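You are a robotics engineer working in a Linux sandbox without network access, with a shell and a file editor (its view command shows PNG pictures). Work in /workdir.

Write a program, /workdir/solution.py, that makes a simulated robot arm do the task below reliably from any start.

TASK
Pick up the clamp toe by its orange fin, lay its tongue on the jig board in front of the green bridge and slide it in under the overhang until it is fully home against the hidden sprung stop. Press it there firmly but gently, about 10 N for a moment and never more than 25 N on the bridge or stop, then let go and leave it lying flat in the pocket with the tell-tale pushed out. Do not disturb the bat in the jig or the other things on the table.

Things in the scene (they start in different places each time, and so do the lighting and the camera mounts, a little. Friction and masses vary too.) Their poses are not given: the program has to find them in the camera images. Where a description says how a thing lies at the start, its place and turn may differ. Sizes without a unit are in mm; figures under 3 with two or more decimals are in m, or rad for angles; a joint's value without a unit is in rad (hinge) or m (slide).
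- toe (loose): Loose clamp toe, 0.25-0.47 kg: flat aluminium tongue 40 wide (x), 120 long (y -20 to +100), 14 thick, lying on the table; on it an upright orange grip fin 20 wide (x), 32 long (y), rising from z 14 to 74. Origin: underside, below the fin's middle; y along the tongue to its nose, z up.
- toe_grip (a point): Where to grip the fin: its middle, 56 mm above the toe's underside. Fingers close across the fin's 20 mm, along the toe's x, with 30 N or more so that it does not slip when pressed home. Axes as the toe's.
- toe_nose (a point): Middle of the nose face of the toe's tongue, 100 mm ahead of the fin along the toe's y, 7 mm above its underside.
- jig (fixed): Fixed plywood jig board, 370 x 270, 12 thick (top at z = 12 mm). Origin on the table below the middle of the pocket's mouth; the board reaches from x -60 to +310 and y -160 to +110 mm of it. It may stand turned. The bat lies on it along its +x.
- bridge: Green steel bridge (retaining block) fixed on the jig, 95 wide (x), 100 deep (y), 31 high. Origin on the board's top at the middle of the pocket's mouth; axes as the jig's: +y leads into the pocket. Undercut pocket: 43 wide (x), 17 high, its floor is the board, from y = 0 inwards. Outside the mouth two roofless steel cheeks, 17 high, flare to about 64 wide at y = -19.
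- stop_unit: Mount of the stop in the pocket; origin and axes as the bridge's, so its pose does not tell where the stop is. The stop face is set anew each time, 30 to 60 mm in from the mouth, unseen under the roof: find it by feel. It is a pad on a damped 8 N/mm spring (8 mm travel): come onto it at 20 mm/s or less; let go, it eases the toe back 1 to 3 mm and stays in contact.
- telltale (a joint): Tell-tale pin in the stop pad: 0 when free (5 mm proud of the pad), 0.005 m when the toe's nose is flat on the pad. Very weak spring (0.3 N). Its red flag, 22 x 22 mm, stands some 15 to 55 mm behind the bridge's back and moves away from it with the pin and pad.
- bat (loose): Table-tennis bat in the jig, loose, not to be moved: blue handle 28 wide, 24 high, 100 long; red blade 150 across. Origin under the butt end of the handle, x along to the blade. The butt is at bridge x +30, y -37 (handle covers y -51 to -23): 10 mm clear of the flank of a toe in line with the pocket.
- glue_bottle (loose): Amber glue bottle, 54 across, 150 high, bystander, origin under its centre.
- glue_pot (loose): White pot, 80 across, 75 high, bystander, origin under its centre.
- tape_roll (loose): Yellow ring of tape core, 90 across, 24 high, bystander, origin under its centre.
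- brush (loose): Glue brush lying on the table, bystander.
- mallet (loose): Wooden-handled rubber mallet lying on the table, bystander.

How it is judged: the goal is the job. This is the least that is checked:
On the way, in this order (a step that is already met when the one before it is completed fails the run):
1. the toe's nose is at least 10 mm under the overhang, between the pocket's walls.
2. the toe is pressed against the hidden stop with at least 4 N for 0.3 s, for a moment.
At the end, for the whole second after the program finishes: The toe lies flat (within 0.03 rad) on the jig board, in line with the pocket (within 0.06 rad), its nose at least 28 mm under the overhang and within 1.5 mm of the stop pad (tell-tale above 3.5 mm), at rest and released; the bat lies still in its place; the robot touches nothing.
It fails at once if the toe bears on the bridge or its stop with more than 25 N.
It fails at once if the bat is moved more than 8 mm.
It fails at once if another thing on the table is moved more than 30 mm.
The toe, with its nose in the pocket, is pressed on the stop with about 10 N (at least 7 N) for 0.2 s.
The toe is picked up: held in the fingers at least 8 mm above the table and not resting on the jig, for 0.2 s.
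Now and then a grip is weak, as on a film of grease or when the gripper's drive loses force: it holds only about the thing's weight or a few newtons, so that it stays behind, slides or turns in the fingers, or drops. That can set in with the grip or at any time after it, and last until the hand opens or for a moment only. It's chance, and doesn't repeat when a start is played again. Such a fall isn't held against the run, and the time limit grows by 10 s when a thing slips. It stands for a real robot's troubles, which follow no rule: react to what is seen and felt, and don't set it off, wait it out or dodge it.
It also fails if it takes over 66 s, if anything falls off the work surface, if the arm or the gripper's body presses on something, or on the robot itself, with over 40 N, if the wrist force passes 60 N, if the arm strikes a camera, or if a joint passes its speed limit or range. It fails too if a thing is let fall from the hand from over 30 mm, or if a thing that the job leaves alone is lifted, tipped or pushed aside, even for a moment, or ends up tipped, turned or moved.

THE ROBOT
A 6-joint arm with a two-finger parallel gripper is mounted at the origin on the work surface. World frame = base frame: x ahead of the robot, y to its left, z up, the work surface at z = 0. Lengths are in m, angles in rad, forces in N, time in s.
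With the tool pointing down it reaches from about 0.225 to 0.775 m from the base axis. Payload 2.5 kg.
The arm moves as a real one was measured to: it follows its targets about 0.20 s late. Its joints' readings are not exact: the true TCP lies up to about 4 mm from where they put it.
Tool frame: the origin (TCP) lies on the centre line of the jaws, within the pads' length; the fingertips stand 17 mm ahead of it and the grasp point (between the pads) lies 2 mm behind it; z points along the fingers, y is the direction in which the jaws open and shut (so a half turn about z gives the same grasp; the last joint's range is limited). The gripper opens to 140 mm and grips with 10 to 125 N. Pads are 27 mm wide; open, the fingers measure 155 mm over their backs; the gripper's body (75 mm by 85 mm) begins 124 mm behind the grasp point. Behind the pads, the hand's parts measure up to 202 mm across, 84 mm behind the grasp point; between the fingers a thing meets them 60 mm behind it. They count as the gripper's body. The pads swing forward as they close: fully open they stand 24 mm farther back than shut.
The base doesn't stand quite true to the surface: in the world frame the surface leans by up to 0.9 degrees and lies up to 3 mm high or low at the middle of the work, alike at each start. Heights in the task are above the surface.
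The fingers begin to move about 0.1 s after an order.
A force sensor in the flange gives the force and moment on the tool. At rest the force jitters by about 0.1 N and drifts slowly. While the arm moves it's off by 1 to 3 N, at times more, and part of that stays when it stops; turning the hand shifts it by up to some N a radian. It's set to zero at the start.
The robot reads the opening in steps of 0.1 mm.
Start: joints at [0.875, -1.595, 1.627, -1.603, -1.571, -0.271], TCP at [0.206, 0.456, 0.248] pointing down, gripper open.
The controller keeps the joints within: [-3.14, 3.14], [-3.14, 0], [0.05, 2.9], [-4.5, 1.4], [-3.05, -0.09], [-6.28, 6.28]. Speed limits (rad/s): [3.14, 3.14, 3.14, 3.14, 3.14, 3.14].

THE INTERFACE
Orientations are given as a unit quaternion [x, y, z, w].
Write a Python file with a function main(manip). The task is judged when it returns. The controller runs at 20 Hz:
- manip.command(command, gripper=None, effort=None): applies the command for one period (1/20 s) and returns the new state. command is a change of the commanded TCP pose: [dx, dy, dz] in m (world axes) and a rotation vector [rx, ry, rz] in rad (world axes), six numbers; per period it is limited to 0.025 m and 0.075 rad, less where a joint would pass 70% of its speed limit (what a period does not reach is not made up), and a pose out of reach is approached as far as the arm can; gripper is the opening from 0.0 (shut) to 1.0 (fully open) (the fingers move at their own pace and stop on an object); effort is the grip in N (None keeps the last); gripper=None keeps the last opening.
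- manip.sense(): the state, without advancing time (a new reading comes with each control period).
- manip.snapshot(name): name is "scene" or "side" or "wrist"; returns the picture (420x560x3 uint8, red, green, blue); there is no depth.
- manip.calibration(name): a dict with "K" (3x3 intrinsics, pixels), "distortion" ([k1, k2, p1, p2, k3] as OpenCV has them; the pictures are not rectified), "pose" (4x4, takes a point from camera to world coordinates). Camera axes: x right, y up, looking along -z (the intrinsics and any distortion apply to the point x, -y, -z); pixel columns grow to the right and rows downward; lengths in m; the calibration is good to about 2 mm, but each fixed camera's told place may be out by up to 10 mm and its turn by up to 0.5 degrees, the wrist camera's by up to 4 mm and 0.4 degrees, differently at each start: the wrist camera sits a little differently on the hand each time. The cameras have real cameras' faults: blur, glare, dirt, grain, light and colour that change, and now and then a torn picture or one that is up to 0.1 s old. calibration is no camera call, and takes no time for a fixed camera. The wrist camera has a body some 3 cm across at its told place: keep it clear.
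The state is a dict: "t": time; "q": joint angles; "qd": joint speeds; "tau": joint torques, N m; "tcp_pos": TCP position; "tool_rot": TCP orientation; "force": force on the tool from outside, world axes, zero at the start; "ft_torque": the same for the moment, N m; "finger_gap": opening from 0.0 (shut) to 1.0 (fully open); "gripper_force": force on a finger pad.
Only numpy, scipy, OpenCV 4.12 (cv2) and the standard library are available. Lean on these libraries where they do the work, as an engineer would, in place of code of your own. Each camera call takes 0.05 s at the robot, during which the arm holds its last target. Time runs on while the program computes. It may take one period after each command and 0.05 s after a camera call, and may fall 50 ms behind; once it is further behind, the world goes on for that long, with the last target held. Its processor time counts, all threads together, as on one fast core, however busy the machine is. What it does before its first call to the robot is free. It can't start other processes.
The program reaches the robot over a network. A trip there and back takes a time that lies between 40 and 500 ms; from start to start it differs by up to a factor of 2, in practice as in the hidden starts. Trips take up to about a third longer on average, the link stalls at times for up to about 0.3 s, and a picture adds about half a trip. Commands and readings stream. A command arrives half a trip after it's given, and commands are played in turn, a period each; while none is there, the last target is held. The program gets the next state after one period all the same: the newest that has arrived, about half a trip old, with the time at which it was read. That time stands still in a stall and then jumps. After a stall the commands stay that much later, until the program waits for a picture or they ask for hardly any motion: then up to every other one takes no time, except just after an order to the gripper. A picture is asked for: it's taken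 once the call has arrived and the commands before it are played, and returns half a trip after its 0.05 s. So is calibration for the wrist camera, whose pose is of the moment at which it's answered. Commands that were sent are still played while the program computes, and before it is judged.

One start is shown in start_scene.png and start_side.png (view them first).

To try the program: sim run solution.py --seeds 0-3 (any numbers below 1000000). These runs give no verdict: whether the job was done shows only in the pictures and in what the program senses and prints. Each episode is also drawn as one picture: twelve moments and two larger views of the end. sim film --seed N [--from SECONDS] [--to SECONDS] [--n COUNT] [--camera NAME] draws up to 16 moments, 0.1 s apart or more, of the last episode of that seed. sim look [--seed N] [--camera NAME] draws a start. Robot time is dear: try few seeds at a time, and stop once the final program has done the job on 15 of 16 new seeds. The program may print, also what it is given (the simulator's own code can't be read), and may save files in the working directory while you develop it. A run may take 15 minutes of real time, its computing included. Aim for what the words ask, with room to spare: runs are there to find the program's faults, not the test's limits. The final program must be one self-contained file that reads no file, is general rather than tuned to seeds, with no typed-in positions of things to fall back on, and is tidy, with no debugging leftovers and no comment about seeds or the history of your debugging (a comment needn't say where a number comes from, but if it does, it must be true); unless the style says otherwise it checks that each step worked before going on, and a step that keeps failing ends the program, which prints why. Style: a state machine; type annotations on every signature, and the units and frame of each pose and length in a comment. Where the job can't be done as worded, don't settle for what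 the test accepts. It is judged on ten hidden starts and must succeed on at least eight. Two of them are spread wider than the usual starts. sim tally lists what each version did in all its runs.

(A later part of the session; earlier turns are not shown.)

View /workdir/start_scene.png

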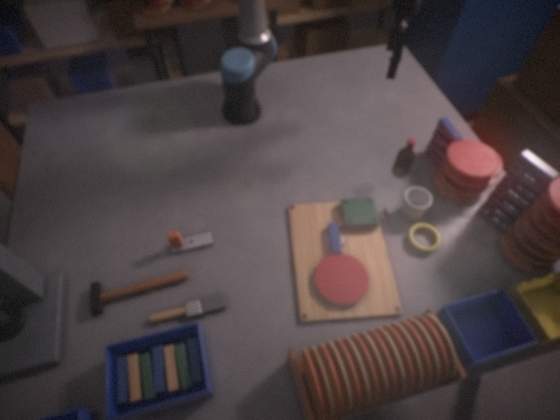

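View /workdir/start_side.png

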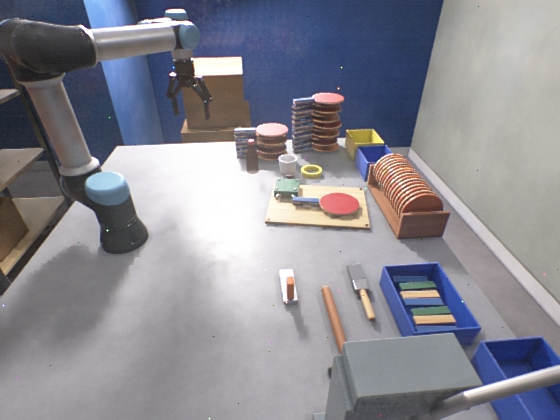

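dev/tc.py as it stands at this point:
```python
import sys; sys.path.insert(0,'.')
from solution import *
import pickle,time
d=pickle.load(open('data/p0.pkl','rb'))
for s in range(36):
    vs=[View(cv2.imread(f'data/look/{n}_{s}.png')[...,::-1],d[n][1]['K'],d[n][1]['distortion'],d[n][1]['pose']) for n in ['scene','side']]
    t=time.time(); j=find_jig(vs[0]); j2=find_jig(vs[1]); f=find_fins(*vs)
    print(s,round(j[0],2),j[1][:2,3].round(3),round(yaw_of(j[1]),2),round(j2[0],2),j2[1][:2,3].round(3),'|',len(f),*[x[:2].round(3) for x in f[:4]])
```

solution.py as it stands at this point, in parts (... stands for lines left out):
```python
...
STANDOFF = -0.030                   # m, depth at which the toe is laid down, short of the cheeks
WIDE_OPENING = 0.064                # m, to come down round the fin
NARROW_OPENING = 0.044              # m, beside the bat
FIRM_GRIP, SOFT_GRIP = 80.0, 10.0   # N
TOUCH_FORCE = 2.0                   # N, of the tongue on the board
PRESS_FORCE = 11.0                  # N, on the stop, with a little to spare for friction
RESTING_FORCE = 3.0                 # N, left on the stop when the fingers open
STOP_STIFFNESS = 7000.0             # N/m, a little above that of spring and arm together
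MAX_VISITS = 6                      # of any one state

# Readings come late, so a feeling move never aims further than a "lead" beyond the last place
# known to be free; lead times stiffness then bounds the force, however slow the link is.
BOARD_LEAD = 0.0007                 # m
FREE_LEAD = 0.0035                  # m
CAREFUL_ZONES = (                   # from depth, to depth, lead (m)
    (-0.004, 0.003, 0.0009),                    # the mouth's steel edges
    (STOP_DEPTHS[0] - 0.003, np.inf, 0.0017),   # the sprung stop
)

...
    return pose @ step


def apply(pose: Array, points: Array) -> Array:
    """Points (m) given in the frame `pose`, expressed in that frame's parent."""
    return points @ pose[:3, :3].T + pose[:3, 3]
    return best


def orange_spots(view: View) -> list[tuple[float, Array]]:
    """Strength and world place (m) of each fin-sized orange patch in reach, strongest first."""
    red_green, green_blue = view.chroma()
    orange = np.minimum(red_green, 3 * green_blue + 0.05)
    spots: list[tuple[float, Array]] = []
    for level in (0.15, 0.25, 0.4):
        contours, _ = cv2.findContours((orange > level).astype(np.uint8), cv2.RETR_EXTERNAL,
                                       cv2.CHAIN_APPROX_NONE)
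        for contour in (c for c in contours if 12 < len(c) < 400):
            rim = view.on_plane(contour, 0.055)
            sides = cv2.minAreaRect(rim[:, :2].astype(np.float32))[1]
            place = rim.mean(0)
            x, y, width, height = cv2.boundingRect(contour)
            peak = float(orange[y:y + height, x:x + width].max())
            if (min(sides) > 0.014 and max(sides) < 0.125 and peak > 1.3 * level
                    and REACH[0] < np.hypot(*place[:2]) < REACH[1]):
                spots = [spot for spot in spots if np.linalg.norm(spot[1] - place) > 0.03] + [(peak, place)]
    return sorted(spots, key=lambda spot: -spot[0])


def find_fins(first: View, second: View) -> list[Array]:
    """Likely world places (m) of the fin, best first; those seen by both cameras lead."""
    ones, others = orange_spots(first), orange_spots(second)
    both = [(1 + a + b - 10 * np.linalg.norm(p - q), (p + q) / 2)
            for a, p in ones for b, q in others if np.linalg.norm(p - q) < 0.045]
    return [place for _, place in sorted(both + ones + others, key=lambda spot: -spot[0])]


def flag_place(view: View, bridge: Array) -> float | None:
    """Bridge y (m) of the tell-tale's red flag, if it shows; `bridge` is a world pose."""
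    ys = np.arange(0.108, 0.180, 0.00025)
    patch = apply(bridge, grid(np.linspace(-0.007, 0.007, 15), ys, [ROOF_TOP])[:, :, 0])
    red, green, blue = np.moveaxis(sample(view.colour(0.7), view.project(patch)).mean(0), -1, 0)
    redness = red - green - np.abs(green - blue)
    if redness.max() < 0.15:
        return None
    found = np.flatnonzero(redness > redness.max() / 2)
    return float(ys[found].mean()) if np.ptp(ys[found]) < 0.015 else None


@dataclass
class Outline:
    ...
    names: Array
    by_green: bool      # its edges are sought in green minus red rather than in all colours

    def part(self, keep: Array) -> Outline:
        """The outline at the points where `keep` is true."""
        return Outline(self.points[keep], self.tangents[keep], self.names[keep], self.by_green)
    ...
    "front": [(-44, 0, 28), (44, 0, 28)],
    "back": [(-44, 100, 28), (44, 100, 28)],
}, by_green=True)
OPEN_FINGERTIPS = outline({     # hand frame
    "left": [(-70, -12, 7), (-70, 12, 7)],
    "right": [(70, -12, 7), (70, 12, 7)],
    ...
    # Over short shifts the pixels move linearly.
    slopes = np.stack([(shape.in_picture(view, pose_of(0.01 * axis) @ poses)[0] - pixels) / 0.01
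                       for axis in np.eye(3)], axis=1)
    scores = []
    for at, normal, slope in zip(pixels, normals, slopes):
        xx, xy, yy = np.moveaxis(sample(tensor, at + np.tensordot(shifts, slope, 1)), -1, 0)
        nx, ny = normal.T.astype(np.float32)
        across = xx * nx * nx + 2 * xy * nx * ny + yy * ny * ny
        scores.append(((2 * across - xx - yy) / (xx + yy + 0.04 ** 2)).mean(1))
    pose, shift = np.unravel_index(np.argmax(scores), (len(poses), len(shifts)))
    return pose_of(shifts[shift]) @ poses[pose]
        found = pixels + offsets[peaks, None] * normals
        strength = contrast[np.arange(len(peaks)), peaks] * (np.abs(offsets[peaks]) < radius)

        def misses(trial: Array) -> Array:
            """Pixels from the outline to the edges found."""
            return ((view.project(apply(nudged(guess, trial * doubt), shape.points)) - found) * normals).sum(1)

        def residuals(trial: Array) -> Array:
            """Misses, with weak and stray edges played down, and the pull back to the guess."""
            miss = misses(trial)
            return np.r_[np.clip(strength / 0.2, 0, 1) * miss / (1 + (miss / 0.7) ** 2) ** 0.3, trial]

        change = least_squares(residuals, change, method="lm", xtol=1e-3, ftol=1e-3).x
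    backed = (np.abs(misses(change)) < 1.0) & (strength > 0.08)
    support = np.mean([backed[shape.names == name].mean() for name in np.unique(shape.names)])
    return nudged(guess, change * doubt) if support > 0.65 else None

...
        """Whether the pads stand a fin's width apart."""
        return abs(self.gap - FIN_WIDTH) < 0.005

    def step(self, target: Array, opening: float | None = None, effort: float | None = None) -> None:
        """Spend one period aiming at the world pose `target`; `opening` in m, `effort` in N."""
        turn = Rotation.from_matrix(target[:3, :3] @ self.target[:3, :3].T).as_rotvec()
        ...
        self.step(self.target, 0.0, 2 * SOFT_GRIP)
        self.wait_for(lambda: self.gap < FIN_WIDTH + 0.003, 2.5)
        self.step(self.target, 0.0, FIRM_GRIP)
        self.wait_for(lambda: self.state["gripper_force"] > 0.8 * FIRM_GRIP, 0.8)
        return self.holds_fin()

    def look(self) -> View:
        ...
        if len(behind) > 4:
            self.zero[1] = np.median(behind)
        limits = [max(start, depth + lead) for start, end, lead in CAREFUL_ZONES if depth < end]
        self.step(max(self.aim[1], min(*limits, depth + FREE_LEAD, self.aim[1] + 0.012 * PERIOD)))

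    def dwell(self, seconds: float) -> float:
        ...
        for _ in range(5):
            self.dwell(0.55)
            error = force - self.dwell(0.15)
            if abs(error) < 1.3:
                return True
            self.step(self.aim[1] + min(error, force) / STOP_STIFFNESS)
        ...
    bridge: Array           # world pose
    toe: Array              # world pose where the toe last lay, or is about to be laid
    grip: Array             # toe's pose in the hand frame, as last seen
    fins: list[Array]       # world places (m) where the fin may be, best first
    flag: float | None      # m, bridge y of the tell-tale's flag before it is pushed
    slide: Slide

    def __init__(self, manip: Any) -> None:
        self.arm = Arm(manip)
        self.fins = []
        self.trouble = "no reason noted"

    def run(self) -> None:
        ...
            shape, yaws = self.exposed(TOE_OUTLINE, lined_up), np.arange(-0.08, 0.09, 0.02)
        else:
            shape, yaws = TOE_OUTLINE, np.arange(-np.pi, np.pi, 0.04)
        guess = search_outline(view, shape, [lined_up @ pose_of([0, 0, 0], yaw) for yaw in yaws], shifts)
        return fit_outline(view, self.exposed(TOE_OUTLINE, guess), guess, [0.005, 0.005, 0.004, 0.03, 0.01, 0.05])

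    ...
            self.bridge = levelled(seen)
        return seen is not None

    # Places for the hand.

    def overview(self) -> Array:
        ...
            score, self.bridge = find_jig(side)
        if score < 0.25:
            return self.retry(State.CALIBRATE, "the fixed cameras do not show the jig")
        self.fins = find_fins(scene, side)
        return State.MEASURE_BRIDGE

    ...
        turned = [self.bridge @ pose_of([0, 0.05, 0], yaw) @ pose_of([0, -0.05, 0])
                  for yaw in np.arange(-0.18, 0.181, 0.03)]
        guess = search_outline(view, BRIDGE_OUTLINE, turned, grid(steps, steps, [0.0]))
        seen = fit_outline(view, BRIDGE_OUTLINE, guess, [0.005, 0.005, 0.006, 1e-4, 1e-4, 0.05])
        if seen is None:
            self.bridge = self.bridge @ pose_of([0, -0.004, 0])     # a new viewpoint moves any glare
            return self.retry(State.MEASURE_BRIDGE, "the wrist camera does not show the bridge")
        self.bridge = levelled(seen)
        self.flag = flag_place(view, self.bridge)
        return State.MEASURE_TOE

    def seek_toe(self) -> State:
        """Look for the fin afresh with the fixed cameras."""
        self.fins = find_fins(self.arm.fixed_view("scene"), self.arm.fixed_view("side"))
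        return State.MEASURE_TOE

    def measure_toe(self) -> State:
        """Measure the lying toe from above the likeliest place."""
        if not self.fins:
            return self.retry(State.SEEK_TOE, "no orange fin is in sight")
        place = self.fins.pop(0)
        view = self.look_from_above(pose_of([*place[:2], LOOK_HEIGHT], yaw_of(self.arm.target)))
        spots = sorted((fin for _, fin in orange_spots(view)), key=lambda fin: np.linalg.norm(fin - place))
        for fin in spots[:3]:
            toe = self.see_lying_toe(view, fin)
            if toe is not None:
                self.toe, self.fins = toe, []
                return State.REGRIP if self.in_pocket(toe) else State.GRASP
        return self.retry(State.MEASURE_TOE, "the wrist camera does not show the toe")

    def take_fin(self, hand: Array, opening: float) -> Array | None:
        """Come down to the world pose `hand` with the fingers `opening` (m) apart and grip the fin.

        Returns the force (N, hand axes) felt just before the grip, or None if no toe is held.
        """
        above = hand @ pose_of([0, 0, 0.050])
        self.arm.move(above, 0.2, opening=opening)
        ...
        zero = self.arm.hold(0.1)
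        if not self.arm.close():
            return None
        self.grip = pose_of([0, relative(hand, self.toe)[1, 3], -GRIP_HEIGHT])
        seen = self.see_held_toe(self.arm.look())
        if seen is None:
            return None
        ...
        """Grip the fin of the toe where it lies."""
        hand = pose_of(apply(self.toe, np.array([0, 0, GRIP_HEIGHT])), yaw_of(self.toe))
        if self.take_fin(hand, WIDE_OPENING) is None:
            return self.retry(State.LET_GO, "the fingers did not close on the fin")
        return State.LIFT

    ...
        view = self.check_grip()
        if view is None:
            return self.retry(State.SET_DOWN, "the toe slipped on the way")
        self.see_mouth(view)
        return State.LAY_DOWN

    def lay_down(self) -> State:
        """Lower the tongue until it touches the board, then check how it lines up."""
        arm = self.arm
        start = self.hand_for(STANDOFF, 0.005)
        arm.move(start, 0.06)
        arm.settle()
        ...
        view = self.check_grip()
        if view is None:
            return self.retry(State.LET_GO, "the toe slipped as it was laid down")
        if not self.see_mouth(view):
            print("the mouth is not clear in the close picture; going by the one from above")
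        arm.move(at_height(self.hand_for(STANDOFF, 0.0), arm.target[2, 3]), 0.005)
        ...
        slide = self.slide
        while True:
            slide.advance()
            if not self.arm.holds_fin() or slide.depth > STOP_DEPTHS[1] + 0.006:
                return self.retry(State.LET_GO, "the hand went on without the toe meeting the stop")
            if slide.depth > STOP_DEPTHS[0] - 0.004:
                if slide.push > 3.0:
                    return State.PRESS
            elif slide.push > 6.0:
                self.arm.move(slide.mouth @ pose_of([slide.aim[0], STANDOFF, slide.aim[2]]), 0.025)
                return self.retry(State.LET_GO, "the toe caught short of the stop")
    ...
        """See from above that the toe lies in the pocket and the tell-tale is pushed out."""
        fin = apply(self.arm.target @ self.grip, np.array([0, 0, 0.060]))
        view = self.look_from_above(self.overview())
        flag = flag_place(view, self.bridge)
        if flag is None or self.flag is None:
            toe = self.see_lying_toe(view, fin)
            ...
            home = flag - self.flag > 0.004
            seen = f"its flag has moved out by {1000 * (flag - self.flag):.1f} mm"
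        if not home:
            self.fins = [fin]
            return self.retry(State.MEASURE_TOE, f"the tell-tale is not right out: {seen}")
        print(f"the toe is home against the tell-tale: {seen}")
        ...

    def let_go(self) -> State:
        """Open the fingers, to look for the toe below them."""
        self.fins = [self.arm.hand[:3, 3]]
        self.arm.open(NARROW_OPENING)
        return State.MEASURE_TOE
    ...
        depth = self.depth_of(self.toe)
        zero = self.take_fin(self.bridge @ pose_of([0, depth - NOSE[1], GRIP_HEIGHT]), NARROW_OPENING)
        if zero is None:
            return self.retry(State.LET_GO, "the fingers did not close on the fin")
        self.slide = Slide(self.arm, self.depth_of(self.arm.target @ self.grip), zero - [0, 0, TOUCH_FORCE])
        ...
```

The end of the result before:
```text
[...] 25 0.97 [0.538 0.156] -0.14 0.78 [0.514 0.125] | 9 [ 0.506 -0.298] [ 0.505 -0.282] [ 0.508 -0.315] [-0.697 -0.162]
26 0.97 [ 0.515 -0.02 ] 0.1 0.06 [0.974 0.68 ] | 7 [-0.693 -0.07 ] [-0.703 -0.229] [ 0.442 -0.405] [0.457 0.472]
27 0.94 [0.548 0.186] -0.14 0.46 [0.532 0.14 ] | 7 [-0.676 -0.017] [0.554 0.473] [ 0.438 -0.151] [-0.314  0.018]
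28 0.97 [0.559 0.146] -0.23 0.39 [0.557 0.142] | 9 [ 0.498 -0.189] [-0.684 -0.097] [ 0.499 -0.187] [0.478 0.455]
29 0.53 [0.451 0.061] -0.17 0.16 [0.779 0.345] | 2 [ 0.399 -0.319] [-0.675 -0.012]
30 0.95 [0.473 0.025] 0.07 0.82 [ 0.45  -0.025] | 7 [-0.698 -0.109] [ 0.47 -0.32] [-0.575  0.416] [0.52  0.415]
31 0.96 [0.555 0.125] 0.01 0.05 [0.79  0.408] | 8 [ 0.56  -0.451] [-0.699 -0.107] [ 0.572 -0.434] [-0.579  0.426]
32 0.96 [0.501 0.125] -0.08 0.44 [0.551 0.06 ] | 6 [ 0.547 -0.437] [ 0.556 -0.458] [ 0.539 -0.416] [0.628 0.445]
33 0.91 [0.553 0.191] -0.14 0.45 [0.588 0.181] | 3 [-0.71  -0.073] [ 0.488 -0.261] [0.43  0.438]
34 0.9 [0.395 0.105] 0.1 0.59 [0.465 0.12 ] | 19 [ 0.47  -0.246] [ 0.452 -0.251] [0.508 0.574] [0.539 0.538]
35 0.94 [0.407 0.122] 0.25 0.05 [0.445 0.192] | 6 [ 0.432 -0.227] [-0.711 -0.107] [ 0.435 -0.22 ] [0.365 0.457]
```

```bash
cd /workdir; python3 - <<'E'
s=open('solution.py').read()
a=s.index('def orange_spots'); b=s.index('def flag_place')
s=s[:a]+'''def orange_spots(view: View) -> list[tuple[float, Array]]:
    """Score and world place (m) of each fin-sized orange patch within reach ahead of the robot.

    A patch scores more the more orange it is, and the more bare grey table lies round it.
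    """
    red_green, green_blue = view.chroma()
    orange = np.minimum(red_green, 3 * green_blue + 0.05)
    grey = (np.hypot(red_green, green_blue) < 0.12).astype(np.float32)
    angles = np.linspace(0, 2 * np.pi, 32, endpoint=False)
    rings = np.array([0.07, 0.10])[:, None, None] * np.c_[np.cos(angles), np.sin(angles), 0 * angles]
    spots: list[tuple[float, Array]] = []
    for level in (0.15, 0.25, 0.4):
        contours, _ = cv2.findContours((orange > level).astype(np.uint8), cv2.RETR_EXTERNAL,
                                       cv2.CHAIN_APPROX_NONE)
        for contour in (c for c in contours if 12 < len(c) < 400):
            rim = view.on_plane(contour, 0.050)
            sides = cv2.minAreaRect(rim[:, :2].astype(np.float32))[1]
            place = rim.mean(0)
            x, y, width, height = cv2.boundingRect(contour)
            peak = float(orange[y:y + height, x:x + width].max())
            if (min(sides) > 0.014 and max(sides) < 0.125 and peak > 1.3 * level
                    and place[0] > 0 and REACH[0] < np.hypot(*place[:2]) < REACH[1]):
                bare = float(sample(grey, view.project(place + rings)).mean())
                spots = [spot for spot in spots if np.linalg.norm(spot[1] - place) > 0.03]
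                spots.append((min(peak, 0.5) * (0.1 + bare ** 2), place))
    return spots


def find_fins(first: View, second: View) -> list[Array]:
    """The likeliest world places (m) of the fin, best first; a patch in both pictures counts double."""
    ones, others = orange_spots(first), orange_spots(second)
    both = [(a + b, (p + q) / 2) for a, p in ones for b, q in others if np.linalg.norm(p - q) < 0.06]
    places: list[Array] = []
    for _, place in sorted(both + ones + others, key=lambda spot: -spot[0]):
        if all(np.linalg.norm(place - other) > 0.08 for other in places):
            places.append(place)
    return places[:2]


'''+s[b:]
open('solution.py','w').write(s)
E
python3 dev/tc.py | cut -d'|' -f2 | cat -n
cat > dev/go.sh <<'E'
#!/bin/bash
cd /workdir; cat solution.py ${2:+dev/$2.py} dev/harness.py > dev/run.py; sim run dev/run.py --seeds $1
E
chmod +x dev/go.sh
```

```text
     1	 2 [ 0.484 -0.157] [0.624 0.451]
     2	 2 [ 0.509 -0.481] [0.375 0.448]
     3	 2 [ 0.447 -0.366] [0.392 0.438]
     4	 2 [ 0.471 -0.305] [0.427 0.358]
     5	 2 [ 0.446 -0.429] [0.394 0.371]
     6	 2 [ 0.356 -0.303] [0.641 0.426]
     7	 1 [ 0.476 -0.387]
     8	 2 [ 0.458 -0.43 ] [ 0.636 -0.35 ]
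     9	 2 [ 0.357 -0.357] [0.522 0.443]
    10	 2 [ 0.398 -0.313] [0.376 0.404]
    11	 2 [ 0.378 -0.353] [0.593 0.408]
    12	 2 [ 0.462 -0.308] [0.446 0.454]
    13	 2 [ 0.558 -0.301] [0.555 0.439]
    14	 2 [ 0.551 -0.224] [0.432 0.435]
    15	 2 [ 0.37  -0.286] [0.641 0.016]
    16	 2 [ 0.408 -0.323] [0.554 0.519]
    17	 2 [ 0.448 -0.243] [0.528 0.542]
    18	 2 [ 0.486 -0.477] [0.529 0.003]
    19	 2 [ 0.465 -0.27 ] [ 0.617 -0.103]
    20	 2 [ 0.384 -0.364] [0.639 0.4  ]
    21	 2 [ 0.492 -0.39 ] [0.356 0.409]
    22	 2 [ 0.462 -0.236] [ 0.614 -0.464]
    23	 2 [ 0.322 -0.283] [0.654 0.412]
    24	 2 [ 0.545 -0.277] [ 0.015 -0.759]
    25	 2 [ 0.449 -0.169] [0.622 0.459]
    26	 2 [ 0.505 -0.296] [0.447 0.468]
    27	 2 [ 0.439 -0.434] [0.457 0.483]
    28	 2 [ 0.436 -0.171] [0.551 0.476]
    29	 2 [ 0.496 -0.186] [0.475 0.458]
    30	 1 [ 0.396 -0.32 ]
    31	 2 [ 0.454 -0.336] [0.521 0.425]
    32	 2 [ 0.559 -0.45 ] [0.542 0.448]
    33	 2 [ 0.546 -0.436] [0.625 0.448]
    34	 2 [ 0.484 -0.261] [0.427 0.441]
    35	 2 [ 0.468 -0.244] [0.593 0.382]
    36	 2 [ 0.431 -0.225] [0.361 0.46 ]
```

```bash
cd /workdir; dev/go.sh 0-1
```

```text
seed 0: stopped at 76.00 s: out of time (76.0 s, 0.41 s of it while the program computed)
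  peaks (forces smoothed over 0.04 s; joint_speed as a share of its limit): {'wrist_N': 10.72, 'joint_speed': 0.36}
  printed:
      [0.3] calibrate 
      [4.2] measure_bridge [518.49 182.66   5.1 ] -0.2388 flag 0.13650000000000004
      [7.2] measure_toe [ 490.25 -152.15   -9.38] -0.4841 p 0.007
      [10.7] grasp grip [  0.45   1.27 -53.37] nose [  0.34 101.26 -51.84] y 0.0011 p 0.015
    12.4 s: the toe slipped as it was lifted
      [12.4] lift grip [  0.15   0.09 -94.17] nose [   0.29   99.51 -104.95] y -0.0013 p -0.108
      [12.4] set_down 
      [12.8] let_go 
      [14.4] measure_toe [ 489.96 -151.98   -7.61] -0.4860 p 0.001
      [17.3] grasp grip [  0.69   0.78 -54.58] nose [  0.58 100.78 -54.52] y 0.0011 p 0.001
      [18.9] lift grip [  0.77   0.7  -56.33] nose [  0.38 100.69 -55.11] y 0.0040 p 0.012
      [20.9] carry grip [  0.86   1.44 -56.61] nose [  0.46 101.41 -54.16] y 0.0040 p 0.024 br [517.9  183.63   5.28] h 39.7
      [26.4] lay_down grip [  1.07   1.74 -58.31] nose [  0.64 101.68 -54.79] y 0.0044 p 0.035 br [518.14 184.1    5.48] h -2.9
      [45.0] slide_in aim [ 0.   54.11 -0.31] depth 52.5 push 3.4
    pressed on the stop with 9.6 N, 54 mm in
      [48.0] press aim [ 0.   54.97 -0.04] depth 53.8 push 9.5
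      [48.9] release 
    50.9 s: the tell-tale is not right out: its flag has moved out by 3.6 mm
      [50.9] verify 
      [52.3] measure_toe [504.2  136.33   4.  ] -0.2646 p -0.006
      [55.1] regrip grip [ -0.16  -0.24 -56.94] nose [ -0.03  99.75 -58.57] y -0.0013 p -0.016
      [55.4] slide_in aim [ 0.   51.92  0.05] depth 50.4 push 4.3
    pressed on the stop with 9.6 N, 52 mm in
      [59.1] press aim [ 0.   52.84  0.59] depth 51.7 push 9.3
      [60.0] release 
    61.9 s: the tell-tale is not right out: its flag has moved out by 3.6 mm
      [61.9] verify 
      [63.3] measure_toe [505.83 135.99   3.86] -0.2453 p -0.003
      [66.5] regrip grip [ -0.03   0.02 -55.7 ] nose [  0.25  99.99 -57.98] y -0.0028 p -0.023
      [66.8] slide_in aim [ 0.   52.13  0.05] depth 50.5 push 4.2
    pressed on the stop with 9.4 N, 52 mm in
      [69.8] press aim [ 0.   52.84  0.58] depth 51.8 push 9.2
      [70.7] release 
    72.7 s: the tell-tale is not right out: its flag has moved out by 3.9 mm
      [72.7] verify 
      [74.0] measure_toe [505.22 135.82   3.62] -0.2665 p -0.011
    data/r_1.pkl
seed 1: stopped at 66.00 s: out of time (66.0 s, 0.28 s of it while the program computed)
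  peaks (forces smoothed over 0.04 s; joint_speed as a share of its limit): {'wrist_N': 10.65, 'joint_speed': 0.47}
  printed:
      [0.3] calibrate 
      [4.5] measure_bridge [548.15  83.99   4.9 ] 0.2252 flag 0.12725
      [8.0] measure_toe [ 495.12 -462.32   -6.24] -0.0044 p -0.024
      [10.9] grasp grip [  0.53  -0.08 -55.18] nose [  0.74  99.92 -55.36] y -0.0021 p -0.002
      [12.5] lift grip [  0.78  -0.15 -56.03] nose [  0.73  99.85 -55.67] y 0.0005 p 0.004
      [15.6] carry grip [  0.11  -0.64 -55.43] nose [  0.93  99.36 -56.2 ] y -0.0082 p -0.008 br [547.36  85.04   5.12] h 37.6
      [20.8] lay_down grip [  0.7   -0.66 -55.45] nose [  0.77  99.33 -56.3 ] y -0.0008 p -0.009 br [547.24  85.61   5.2 ] h -3.1
      [33.8] slide_in aim [ 0.   42.59 -0.44] depth 41.0 push 3.3
    pressed on the stop with 9.9 N, 42 mm in
      [37.4] press aim [ 0.   43.89 -0.31] depth 42.4 push 9.9
      [38.2] release 
    40.4 s: the tell-tale is not right out: its flag has moved out by 3.1 mm
      [40.4] verify 
      [41.8] measure_toe [559.65  27.1    3.56] 0.2194 p -0.019
      [44.5] regrip grip [  0.54   0.46 -57.15] nose [  0.37 100.46 -57.93] y 0.0017 p -0.008
      [44.8] slide_in aim [ 0.   42.36  0.03] depth 40.9 push 3.6
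    pressed on the stop with 9.9 N, 42 mm in
      [48.6] press aim [ 0.   43.75  0.28] depth 42.3 push 10.0
      [49.5] release 
    51.4 s: the tell-tale is not right out: its flag has moved out by 3.1 mm
      [51.4] verify 
      [52.8] measure_toe [560.82  27.36   3.08] 0.2206 p -0.014
      [55.5] regrip grip [  0.8    0.37 -57.7 ] nose [  0.85 100.36 -58.23] y -0.0005 p -0.005
      [55.9] slide_in aim [ 0.   42.31  0.04] depth 40.8 push 3.0
    pressed on the stop with 10.1 N, 43 mm in
      [60.5] press aim [ 0.   44.53  0.35] depth 43.0 push 10.3
      [61.4] release 
    63.4 s: the tell-tale is not right out: its flag has moved out by 3.1 mm
      [63.4] verify 
      [64.8] measure_toe [561.14  27.47   3.65] 0.2145 p -0.013
    data/r_0.pkl
seed 0 drawn, picture: /workdir/pics/film_7_0.png
seed 1 drawn, picture: /workdir/pics/film_7_1.png
2 run
```

```bash
cd /workdir; python3 -c "import matplotlib; print(matplotlib.__version__)"; cat > dev/plot.py <<'E'
import sys,pickle,numpy as np,cv2
sys.path.insert(0,'.')
from solution import *
def chart(t,ys,names,lo,hi,marks,W=1600,H=230):
    im=np.full((H,W,3),255,np.uint8); X=lambda v:((np.array(v)-t[0])/(t[-1]-t[0])*(W-50)+45).astype(int)
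    Y=lambda v:((hi-np.clip(v,lo,hi))/(hi-lo)*(H-10)+5).astype(int)
    for g in np.linspace(lo,hi,9): cv2.line(im,(45,int(Y(np.array(g)))),(W,int(Y(np.array(g)))),(225,225,225)); cv2.putText(im,f'{g:.3g}',(0,int(Y(np.array(g)))+4),0,.4,(0,0,0))
    for n,tt,*_ in marks:
        if t[0]<=tt<=t[-1]: cv2.line(im,(int(X(tt)),0),(int(X(tt)),H),(150,150,150)); cv2.putText(im,f'{n[:7]}{tt:.0f}',(int(X(tt))-60,H-8),0,.35,(0,0,0))
    for k,(y,n) in enumerate(zip(ys,names)):
        c=[(0,0,220),(0,150,0),(220,0,0),(0,150,200)][k]; cv2.polylines(im,[np.c_[X(t),Y(y)].astype(np.int32)],False,c,1,cv2.LINE_AA); cv2.putText(im,n,(60+100*k,18),0,.5,c)
    return im
def traces(fn,t0=0,t1=99):
    L=pickle.load(open(fn,'rb')); S=[s for s in L['states'] if t0<=s[4]['t']<=t1]; br=[e[2] for e in L['ev'] if e[2] is not None][-1]
    t=np.array([s[4]['t'] for s in S]); F=np.array([s[4]['force'] for s in S])@br[:3,:3]; M=np.array([s[4]['ft_torque'] for s in S])@br[:3,:3]
    P=apply(np.linalg.inv(br),np.array([s[4]['tcp_pos'] for s in S]))*1000
    return np.vstack([chart(t,F.T,'xyz',-12,12,L['ev']),chart(t,[P[:,1]+100,(P[:,2]-54)*10,P[:,0]*10],['depth','z*10','x*10'],-80,80,L['ev']),chart(t,[np.array([s[4]['gripper_force'] for s in S]),np.array([s[4]['finger_gap']*140 for s in S]),M[:,0]*50+50,M[:,2]*50+50],['gripF','gap','Mx','Mz'],0,100,L['ev'])])
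def fits(fn,sel=None,cols=5):
    L=pickle.load(open(fn,'rb')); out=[]
    for st,k,pts,g,r,d,names in L['fits']:
        p=L['pics'][k]; v=View(*p[2:6]); px=v.project(apply(g if r is None else r,pts)); px=px[(px>0).all(1)]
        if sel and st not in sel or len(px)==0: continue
        c=(px.min(0)+px.max(0))//2; x0,y0=int(np.clip(c[0]-80,0,400)),int(np.clip(c[1]-100,0,220))
        im=cv2.resize(np.ascontiguousarray(v.image[y0:y0+200,x0:x0+160,::-1]),None,fx=2,fy=2,interpolation=cv2.INTER_CUBIC)
        for q in px: cv2.circle(im,tuple(np.round(((q-[x0,y0]+.5)*2-.5)*16).astype(int)),12,(0,0,255) if r is None else (255,0,255),-1,cv2.LINE_AA,4)
        cv2.putText(im,f'{st} {p[7]:.1f}'+(' FAIL' if r is None else ''),(5,15),0,.5,(0,255,255)); out.append(im)
    while len(out)%cols: out.append(out[0]*0)
    return np.vstack([np.hstack(out[i:i+cols]) for i in range(0,len(out),cols)])
if __name__=='__main__':
    if sys.argv[1]=='t': cv2.imwrite('m1.png',np.vstack([traces(f'data/r_{k}.pkl',float(sys.argv[2]),float(sys.argv[3])) for k in sys.argv[4:]]))
    else: cv2.imwrite('m2.png',fits(f'data/r_{sys.argv[2]}.pkl',sys.argv[3:])[:1600])
E
python3 dev/plot.py t 6 56 1 0; python3 dev/plot.py f 1
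```

View /workdir/m1.png

View /workdir/m2.png

```text
Traceback (most recent call last):
  File "<string>", line 1, in <module>
    import matplotlib; print(matplotlib.__version__)
    ^^^^^^^^^^^^^^^^^
ModuleNotFoundError: No module named 'matplotlib'
```

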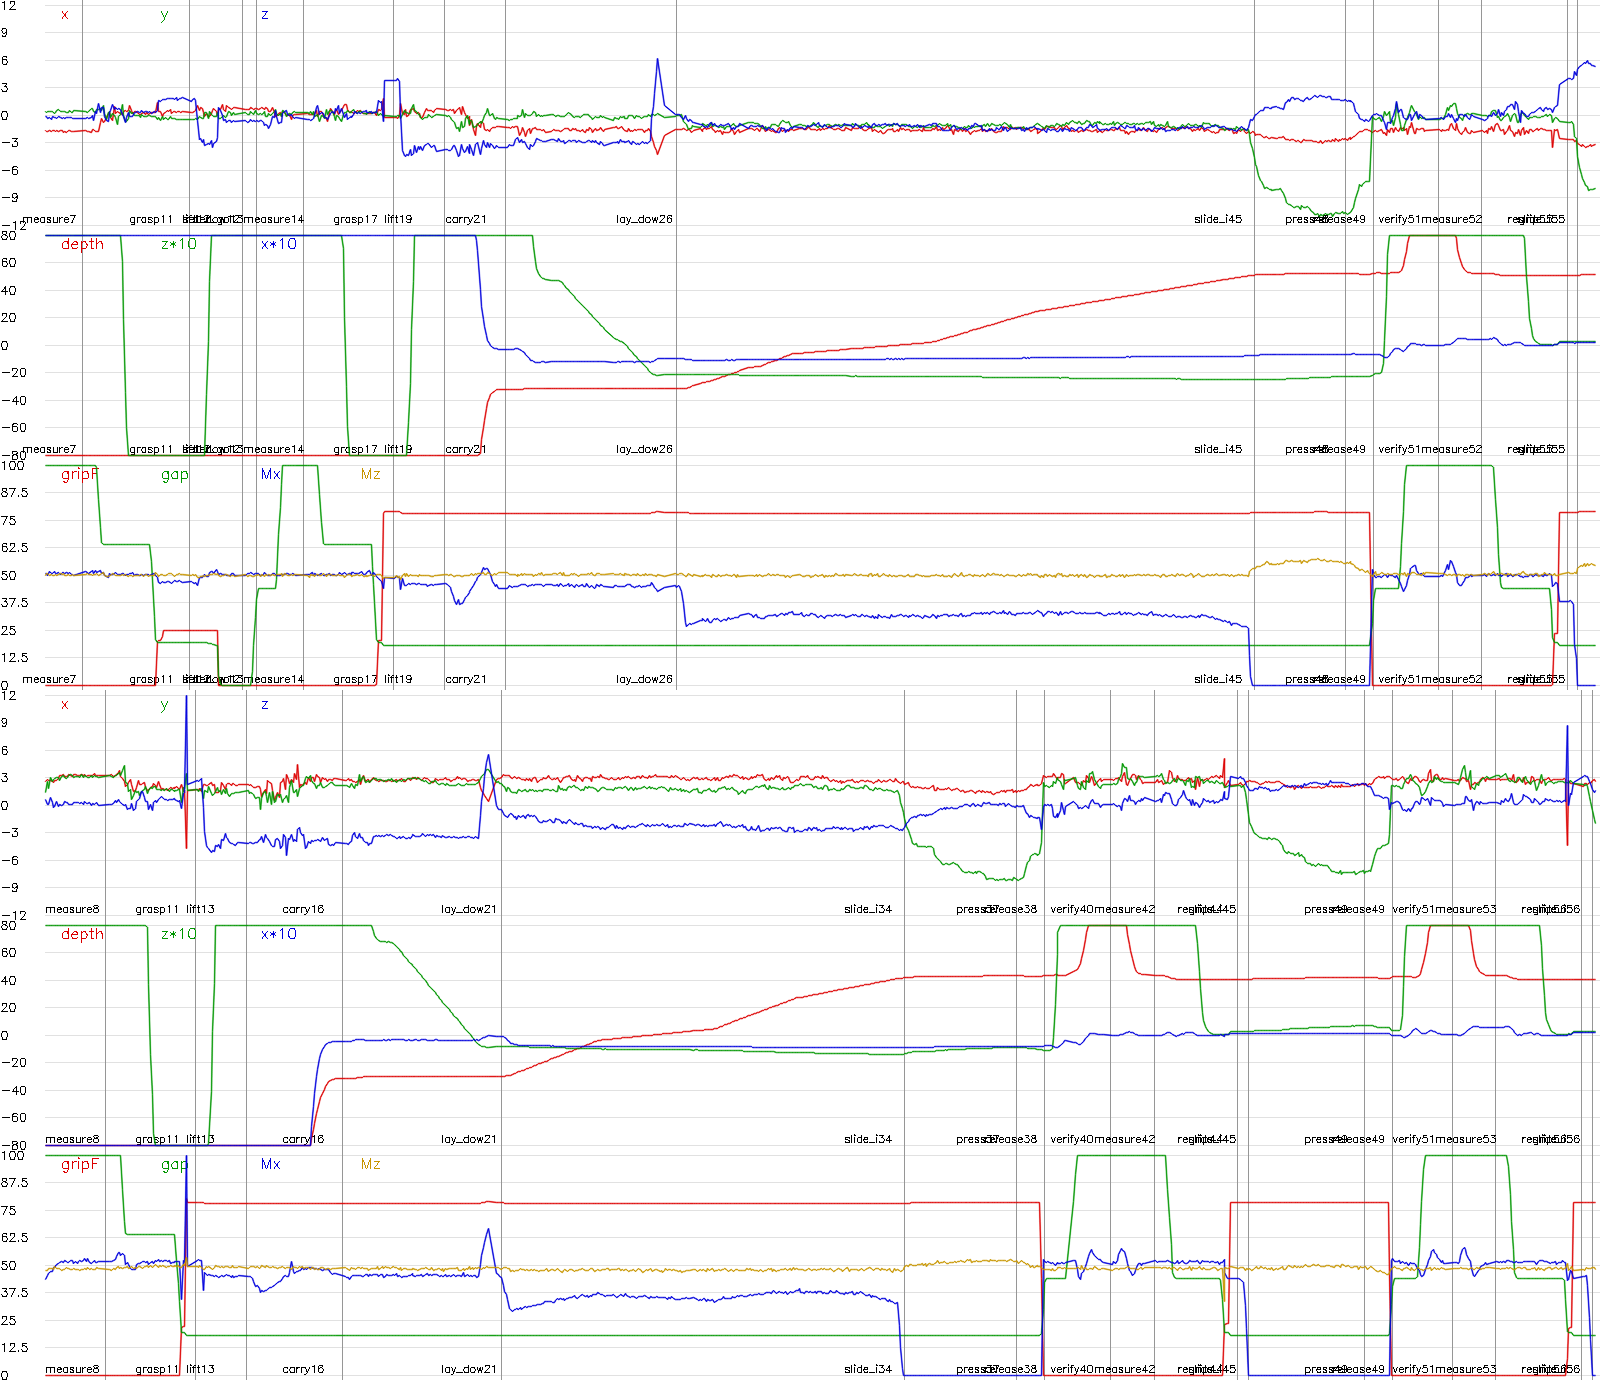

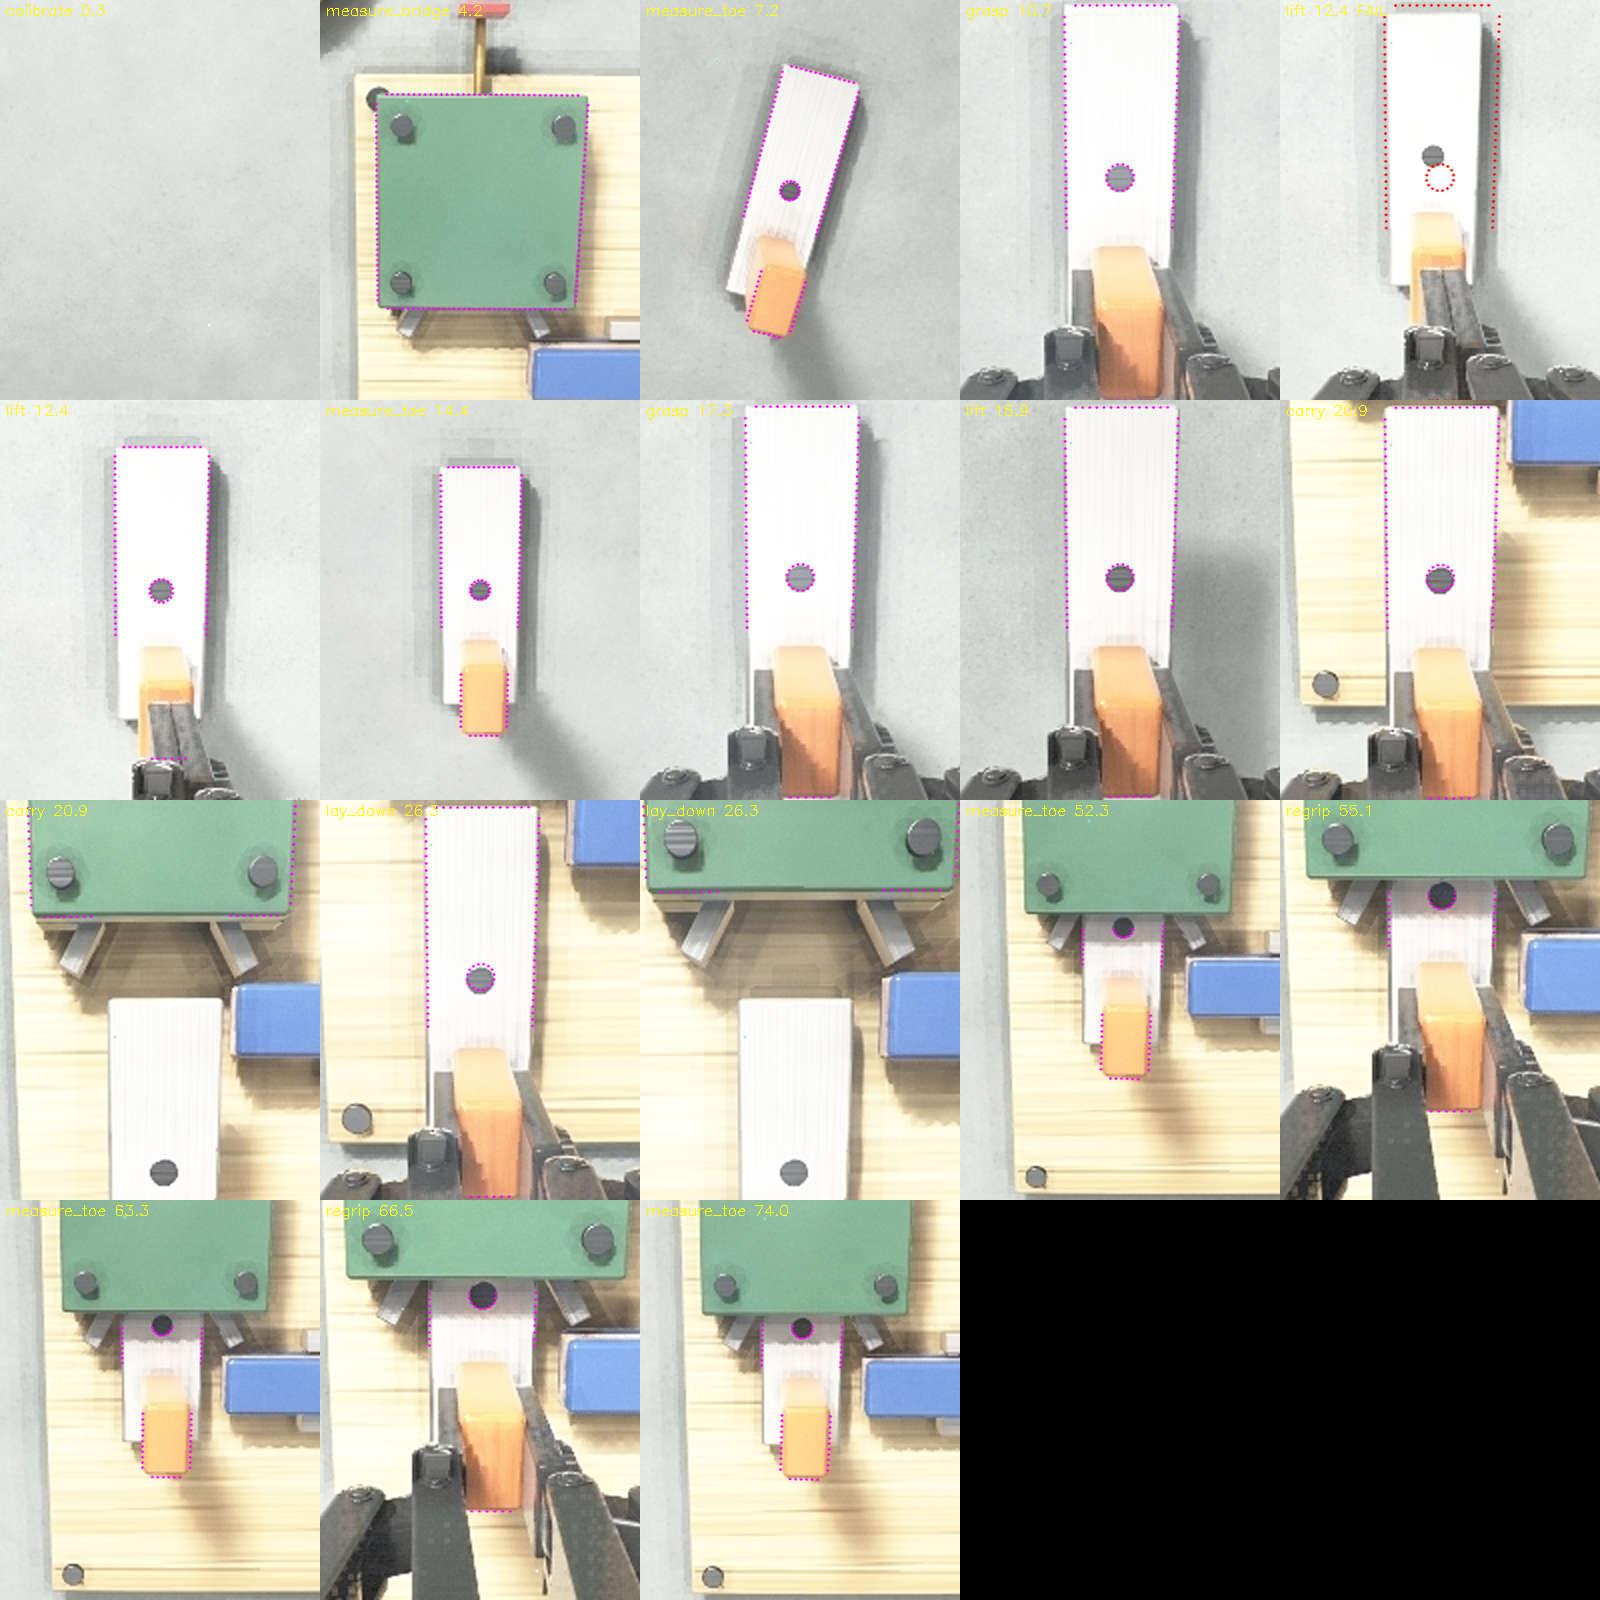

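```bash
cd /workdir; python3 - <<'E'
s=open('solution.py').read()
def rep(a,b,n=1):
    global s
    assert s.count(a)==n,(a,s.count(a)); s=s.replace(a,b)
def between(a,b,new):
    global s
    i=s.index(a); j=s.index(b,i); s=s[:i]+new+s[j:]
rep("STOP_STIFFNESS = 7000.0             # N/m, a little above that of spring and arm together","STOP_STIFFNESS = 4500.0             # N/m, a little above that of spring and arm together")
rep("FIRM_GRIP, SOFT_GRIP = 80.0, 10.0   # N\n","FIRM_GRIP, SOFT_GRIP = 80.0, 10.0   # N\nLEAST_GRIP = 30.0                   # N, below which the fin may slip when pressed home\n")
rep("BOARD_LEAD = 0.0007 ","BOARD_LEAD = 0.0009 "); rep("FREE_LEAD = 0.0035 ","FREE_LEAD = 0.0050 ")
rep("0.003, 0.0009)","0.003, 0.0014)"); rep("np.inf, 0.0017)","np.inf, 0.0025)")
rep("0.012 * PERIOD","0.014 * PERIOD"); rep("abs(error) < 1.3","abs(error) < 0.9"); rep("slide.push > 6.0","slide.push > 5.0")
between("def find_fins","def flag_place",'''def find_fin(first: View, second: View) -> Array | None:
    """The likeliest world place (m) of the fin; a patch that shows in both pictures counts double."""
    ones, others = orange_spots(first), orange_spots(second)
    both = [(a + b, (p + q) / 2) for a, p in ones for b, q in others if np.linalg.norm(p - q) < 0.06]
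    score, place = max(both + ones + others, key=lambda spot: spot[0], default=(0.0, None))
    return place if score > 0.08 else None


''')
rep('''    def part(self''','''    @property
    def shares(self) -> Array:
        """Weight of each point, such that all edges count alike and the weights add up to 1."""
        _, edge, counts = np.unique(self.names, return_inverse=True, return_counts=True)
        return 1 / (counts[edge] * len(counts))

    def part(self''')
rep("    scores = []\n","    scores, shares = [], shape.shares\n")
rep("scores.append(((2 * across - xx - yy) / (xx + yy + 0.04 ** 2)).mean(1))","scores.append((2 * across - xx - yy) / (xx + yy + 0.04 ** 2) @ shares)")
rep('''radius)

        def misses''','''radius)
        weights = np.clip(strength / 0.2, 0, 1) * np.sqrt(shape.shares * len(peaks))

        def misses''')
rep("np.r_[np.clip(strength / 0.2, 0, 1) * miss","np.r_[weights * miss")
between("    support = np.mean(","\n\n\n# ----",'''    return nudged(guess, change * doubt) if backed @ shape.shares > 0.65 else None''')
rep('''    def step(self, target: Array, opening''','''    def grips(self) -> bool:
        """Whether the fin is between the pads, and squeezed hard enough."""
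        return self.holds_fin() and self.state["gripper_force"] > LEAST_GRIP

    def step(self, target: Array, opening''')
rep("0.8 * FIRM_GRIP, 0.8)\n        return self.holds_fin()","0.8 * FIRM_GRIP, 1.2)\n        return self.grips()")
rep('''    fins: list[Array]       # world places (m) where the fin may be, best first''','''    fin: Array | None       # world place (m) near which to look for the fin''')
rep("        self.fins = []\n","")
between("        guess = search_outline(view, shape, [lined_up","    # Places for the hand",'''        flat = search_outline(view, shape, [lined_up @ pose_of([0, 0, 0], yaw) for yaw in yaws], shifts)
        # A toe that was dropped may lean on the board's edge.
        leaning = [swung(flat @ pose_of([0, 0, 0], yaw), pitch)
                   for yaw in (-0.04, 0.0, 0.04) for pitch in np.arange(-0.24, 0.33, 0.04)]
        guess = search_outline(view, shape, leaning, grid(steps[2:-2], steps, [-0.006, 0.0, 0.006, 0.012]))
        return fit_outline(view, shape, guess, [0.005, 0.005, 0.004, 0.03, 0.01, 0.05])

    def see_held_toe(self, view: View) -> Array | None:
        """Toe's pose in the hand frame, wherever between the pads it has slid or swung."""
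        hand = self.arm.hand
        centred = hand @ pose_of([0, 0, -GRIP_HEIGHT])
        shape = self.exposed(HELD_TOE_OUTLINE, centred)
        shifts = grid([0.0], np.arange(-0.015, 0.0121, 0.001), np.arange(-0.030, 0.007, 0.003))
        guess = search_outline(view, shape, [swung(centred, pitch) for pitch in np.arange(-0.9, 0.35, 0.03)],
                               shifts @ hand[:3, :3].T)
        toe = fit_outline(view, shape, guess, [0.002, 0.003, 0.003, 0.02, 0.001, 0.001])
        return None if toe is None else relative(hand, toe)

    def check_grip(self) -> View | None:
        """A wrist picture if the toe still sits in the hand as it did, else None; updates `grip`."""
        for _ in range(2):
            view = self.arm.look()
            if not self.arm.holds_fin():
                return None
            seen = self.see_held_toe(view)
            if seen is not None:
                slip = np.abs(apply(seen, NOSE) - apply(self.grip, NOSE))
                self.grip = seen
                return view if self.arm.grips() and slip[1] < 0.002 and slip[2] < 0.006 else None
        return None

    def see_mouth(self, view: View) -> bool:
        """Correct the bridge sideways from the near ends of its flanks; True if they show."""
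        flanks = BRIDGE_OUTLINE.part(np.isin(BRIDGE_OUTLINE.names, ["left", "right"]))
        seen = fit_outline(view, flanks, self.bridge, [0.002, 1e-5, 0.001, 1e-4, 1e-4, 1e-4])
        if seen is not None:
            self.bridge = levelled(seen)
        return seen is not None

''')
rep('''def apply(pose''','''def swung(toe: Array, pitch: float) -> Array:
    """The toe's pose `toe` with the nose raised by `pitch` (rad) about the place of the grip."""
    return nudged(toe, [0, 0, GRIP_HEIGHT, pitch, 0, 0]) @ pose_of([0, 0, -GRIP_HEIGHT])


def apply(pose''')
rep("self.fins = find_fins(scene, side)","self.fin = find_fin(scene, side)")
rep("self.fins = find_fins(self.arm","self.fin = find_fin(self.arm")
between("        if not self.fins:","    def take_fin",'''        place = self.fin
        if place is None:
            return self.retry(State.SEEK_TOE, "the fixed cameras do not show the fin")
        view = self.look_from_above(pose_of([*place[:2], LOOK_HEIGHT], yaw_of(self.arm.target)))
        spots = sorted((fin for _, fin in orange_spots(view)), key=lambda fin: np.linalg.norm(fin - place))
        for fin in spots[:3]:
            toe = self.see_lying_toe(view, fin)
            if toe is not None:
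                self.toe = toe
                return State.REGRIP if self.in_pocket(toe) else State.GRASP
        # Turning the hand moves glare and lens dirt off the toe.
        self.arm.move(self.arm.target @ pose_of([0, 0, 0], 0.3), 0.1)
        return self.retry(State.SEEK_TOE, "the wrist camera does not show the toe")

''')
rep("self.fins = [fin]","self.fin = fin"); rep("self.fins = [self.arm.hand[:3, 3]]","self.fin = self.arm.hand[:3, 3]")
rep('''        self.grip = pose_of([0, relative(hand, self.toe)[1, 3], -GRIP_HEIGHT])
''','')
rep('"the fingers did not close on the fin"','"the grip on the fin is not sound"',2)
rep('''        self.see_mouth(view)
        return State.LAY_DOWN''','''        if abs(pitch_of(self.grip)) > 0.05:
            return self.retry(State.SET_DOWN, "the toe is not level in the fingers")
        self.see_mouth(view)
        return State.LAY_DOWN''')
rep("self.hand_for(STANDOFF, 0.005)","self.hand_for(STANDOFF, 0.002)")
rep("if not self.arm.holds_fin() or slide.depth > STOP_DEPTHS[1] + 0.006:",'''if not self.arm.grips():
                return self.retry(State.LET_GO, "the grip failed while sliding")
            if slide.depth > STOP_DEPTHS[1] + 0.006:''')
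rep('''        flag = flag_place(view, self.bridge)
        if flag is None''','''        bridge = fit_outline(view, BRIDGE_OUTLINE, self.bridge, BRIDGE_DOUBT)
        flag = None if bridge is None else flag_place(view, bridge)
        if flag is None''')
rep("guess, [0.005, 0.005, 0.006, 1e-4, 1e-4, 0.05])","guess, BRIDGE_DOUBT)")
rep("OPEN_FINGERTIPS = outline","BRIDGE_DOUBT = [0.005, 0.005, 0.006, 1e-4, 1e-4, 0.05]      # m and rad, see `fit_outline`\nOPEN_FINGERTIPS = outline")
open('solution.py','w').write(s)
E
cat > dev/replay.py <<'E'
import sys,pickle,time; sys.path.insert(0,'.')
import solution
from solution import *
np.set_printoptions(precision=1,suppress=True,linewidth=200)
class A: pass
for k in sys.argv[1:]:
    L=pickle.load(open(f'data/r_{k}.pkl','rb')); print('run',k)
    J=Job.__new__(Job); J.arm=A(); J.bridge=[e[2] for e in L['ev'] if e[0]=='measure_bridge'][-1]
    for p in L['pics']:
        if p[1]: continue
        v=View(*p[2:6]); J.arm.hand=p[6]; t=time.time()
        if p[0] in('grasp','lift','carry','lay_down','regrip','press'):
            g=J.see_held_toe(v); print(f'{p[0]:12s}{p[7]:5.1f}',None if g is None else (g[:3,3]*1000,apply(g,NOSE)*1000,round(pitch_of(g),3),round(yaw_of(g),4)),round(time.time()-t,2))
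        if p[0]=='measure_toe':
            sp=sorted((f for _,f in orange_spots(v)),key=lambda f:np.linalg.norm(f-p[6][:3,3])); g=J.see_lying_toe(v,sp[0]) if sp else None
            print(f'{p[0]:12s}{p[7]:5.1f}',len(sp),None if g is None else (g[:3,3]*1000,round(pitch_of(g),3),round(yaw_of(g),4)),round(time.time()-t,2))
        if p[0] in('measure_bridge','verify'):
            b=fit_outline(v,BRIDGE_OUTLINE,J.bridge,BRIDGE_DOUBT); print(f'{p[0]:12s}',None if b is None else (b[:3,3]*1000,round(yaw_of(b),4),flag_place(v,b)))
E
python3 dev/replay.py 0 1
```

```text
run 0
measure_bridge (array([548.2,  84. ,   4.8]), 0.2254, 0.12725)
measure_toe   8.0 1 (array([ 494.9, -462.7,   -1.7]), -0.072, -0.0073) 0.22
grasp        10.9 (array([  0.5,  -0.5, -50.5]), array([  0.6,  99.3, -55.3]), -0.049, -0.0001) 0.1
lift         12.5 (array([  0.7,  -0.4, -53.5]), array([  0.7,  99.6, -55.6]), -0.021, -0.0) 0.07
carry        15.6 (array([  0.5,  -1.1, -50.6]), array([  0.5,  98.8, -56.1]), -0.055, -0.0002) 0.08
lay_down     20.6 (array([  0.6,  -1.2, -49.6]), array([  0.6,  98.6, -56.2]), -0.066, -0.0001) 0.08
verify       (array([548. ,  84. ,   4.8]), 0.2249, 0.13212500000000002)
measure_toe  41.8 2 (array([559.5,  27.1,   7.2]), -0.04, 0.2174) 0.1
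regrip       44.5 (array([  0.3,   0.4, -52.4]), array([  0.3, 100.3, -57.2]), -0.048, -0.0) 0.06
verify       (array([548. ,  84. ,   4.9]), 0.2247, 0.13212500000000002)
measure_toe  52.8 2 (array([561.1,  27.2,   0.2]), -0.001, 0.2241) 0.1
regrip       55.5 (array([  0.6,   0.3, -52.8]), array([  0.6, 100.2, -57.5]), -0.047, 0.0) 0.07
verify       (array([548.1,  84. ,   4.9]), 0.2252, 0.13212500000000002)
measure_toe  64.8 2 (array([561. ,  27.5,   7.7]), -0.035, 0.2144) 0.09
run 1
measure_bridge (array([518.5, 182.6,   5. ]), -0.2388, 0.13662500000000005)
measure_toe   7.2 1 (array([ 489.7, -152.2,   -8.4]), -0.017, -0.4927) 0.16
grasp        10.7 (array([  0.4,   1.4, -53.8]), array([  0.4, 101.4, -51.5]), 0.024, 0.0001) 0.08
lift         12.4 (array([ -0. ,   0. , -92.1]), array([ -0. ,  99.8, -98.6]), -0.065, -0.0) 0.08
measure_toe  14.4 2 (array([ 490.1, -151.7,  -10.2]), 0.023, -0.4865) 0.16
grasp        17.3 (array([  0.5,   0.6, -51.4]), array([  0.5, 100.6, -54.3]), -0.029, 0.0) 0.08
lift         18.9 (array([  0.4,   0.3, -52.3]), array([  0.4, 100.3, -54.9]), -0.026, 0.0) 0.08
carry        20.9 (array([ -0.3,   0.6, -47.6]), array([ -0.3, 100.5, -52.8]), -0.052, 0.0001) 0.09
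lay_down     26.3 (array([  0.2,   0.6, -48.3]), array([  0.3, 100.4, -53.9]), -0.056, -0.0001) 0.07
verify       (array([518.4, 182.7,   5.1]), -0.2396, 0.14162500000000003)
measure_toe  52.3 3 (array([504.2, 136.2,   3.7]), -0.007, -0.2644) 0.1
regrip       55.1 (array([ -0.3,  -0.1, -55. ]), array([ -0.3,  99.8, -58.1]), -0.031, -0.0) 0.05
verify       (array([518.4, 182.7,   5.2]), -0.2395, 0.14162500000000003)
measure_toe  63.3 3 (array([505.8, 136. ,   3.5]), -0.001, -0.251) 0.15
regrip       66.5 (array([  0. ,  -0. , -54.6]), array([  0. ,  99.9, -57.9]), -0.033, -0.0) 0.09
verify       (array([518.5, 182.7,   4.9]), -0.2386, 0.14162500000000003)
measure_toe  74.0 3 (array([505.3, 135.5,  -0.2]), 0.005, -0.2679) 0.13
```

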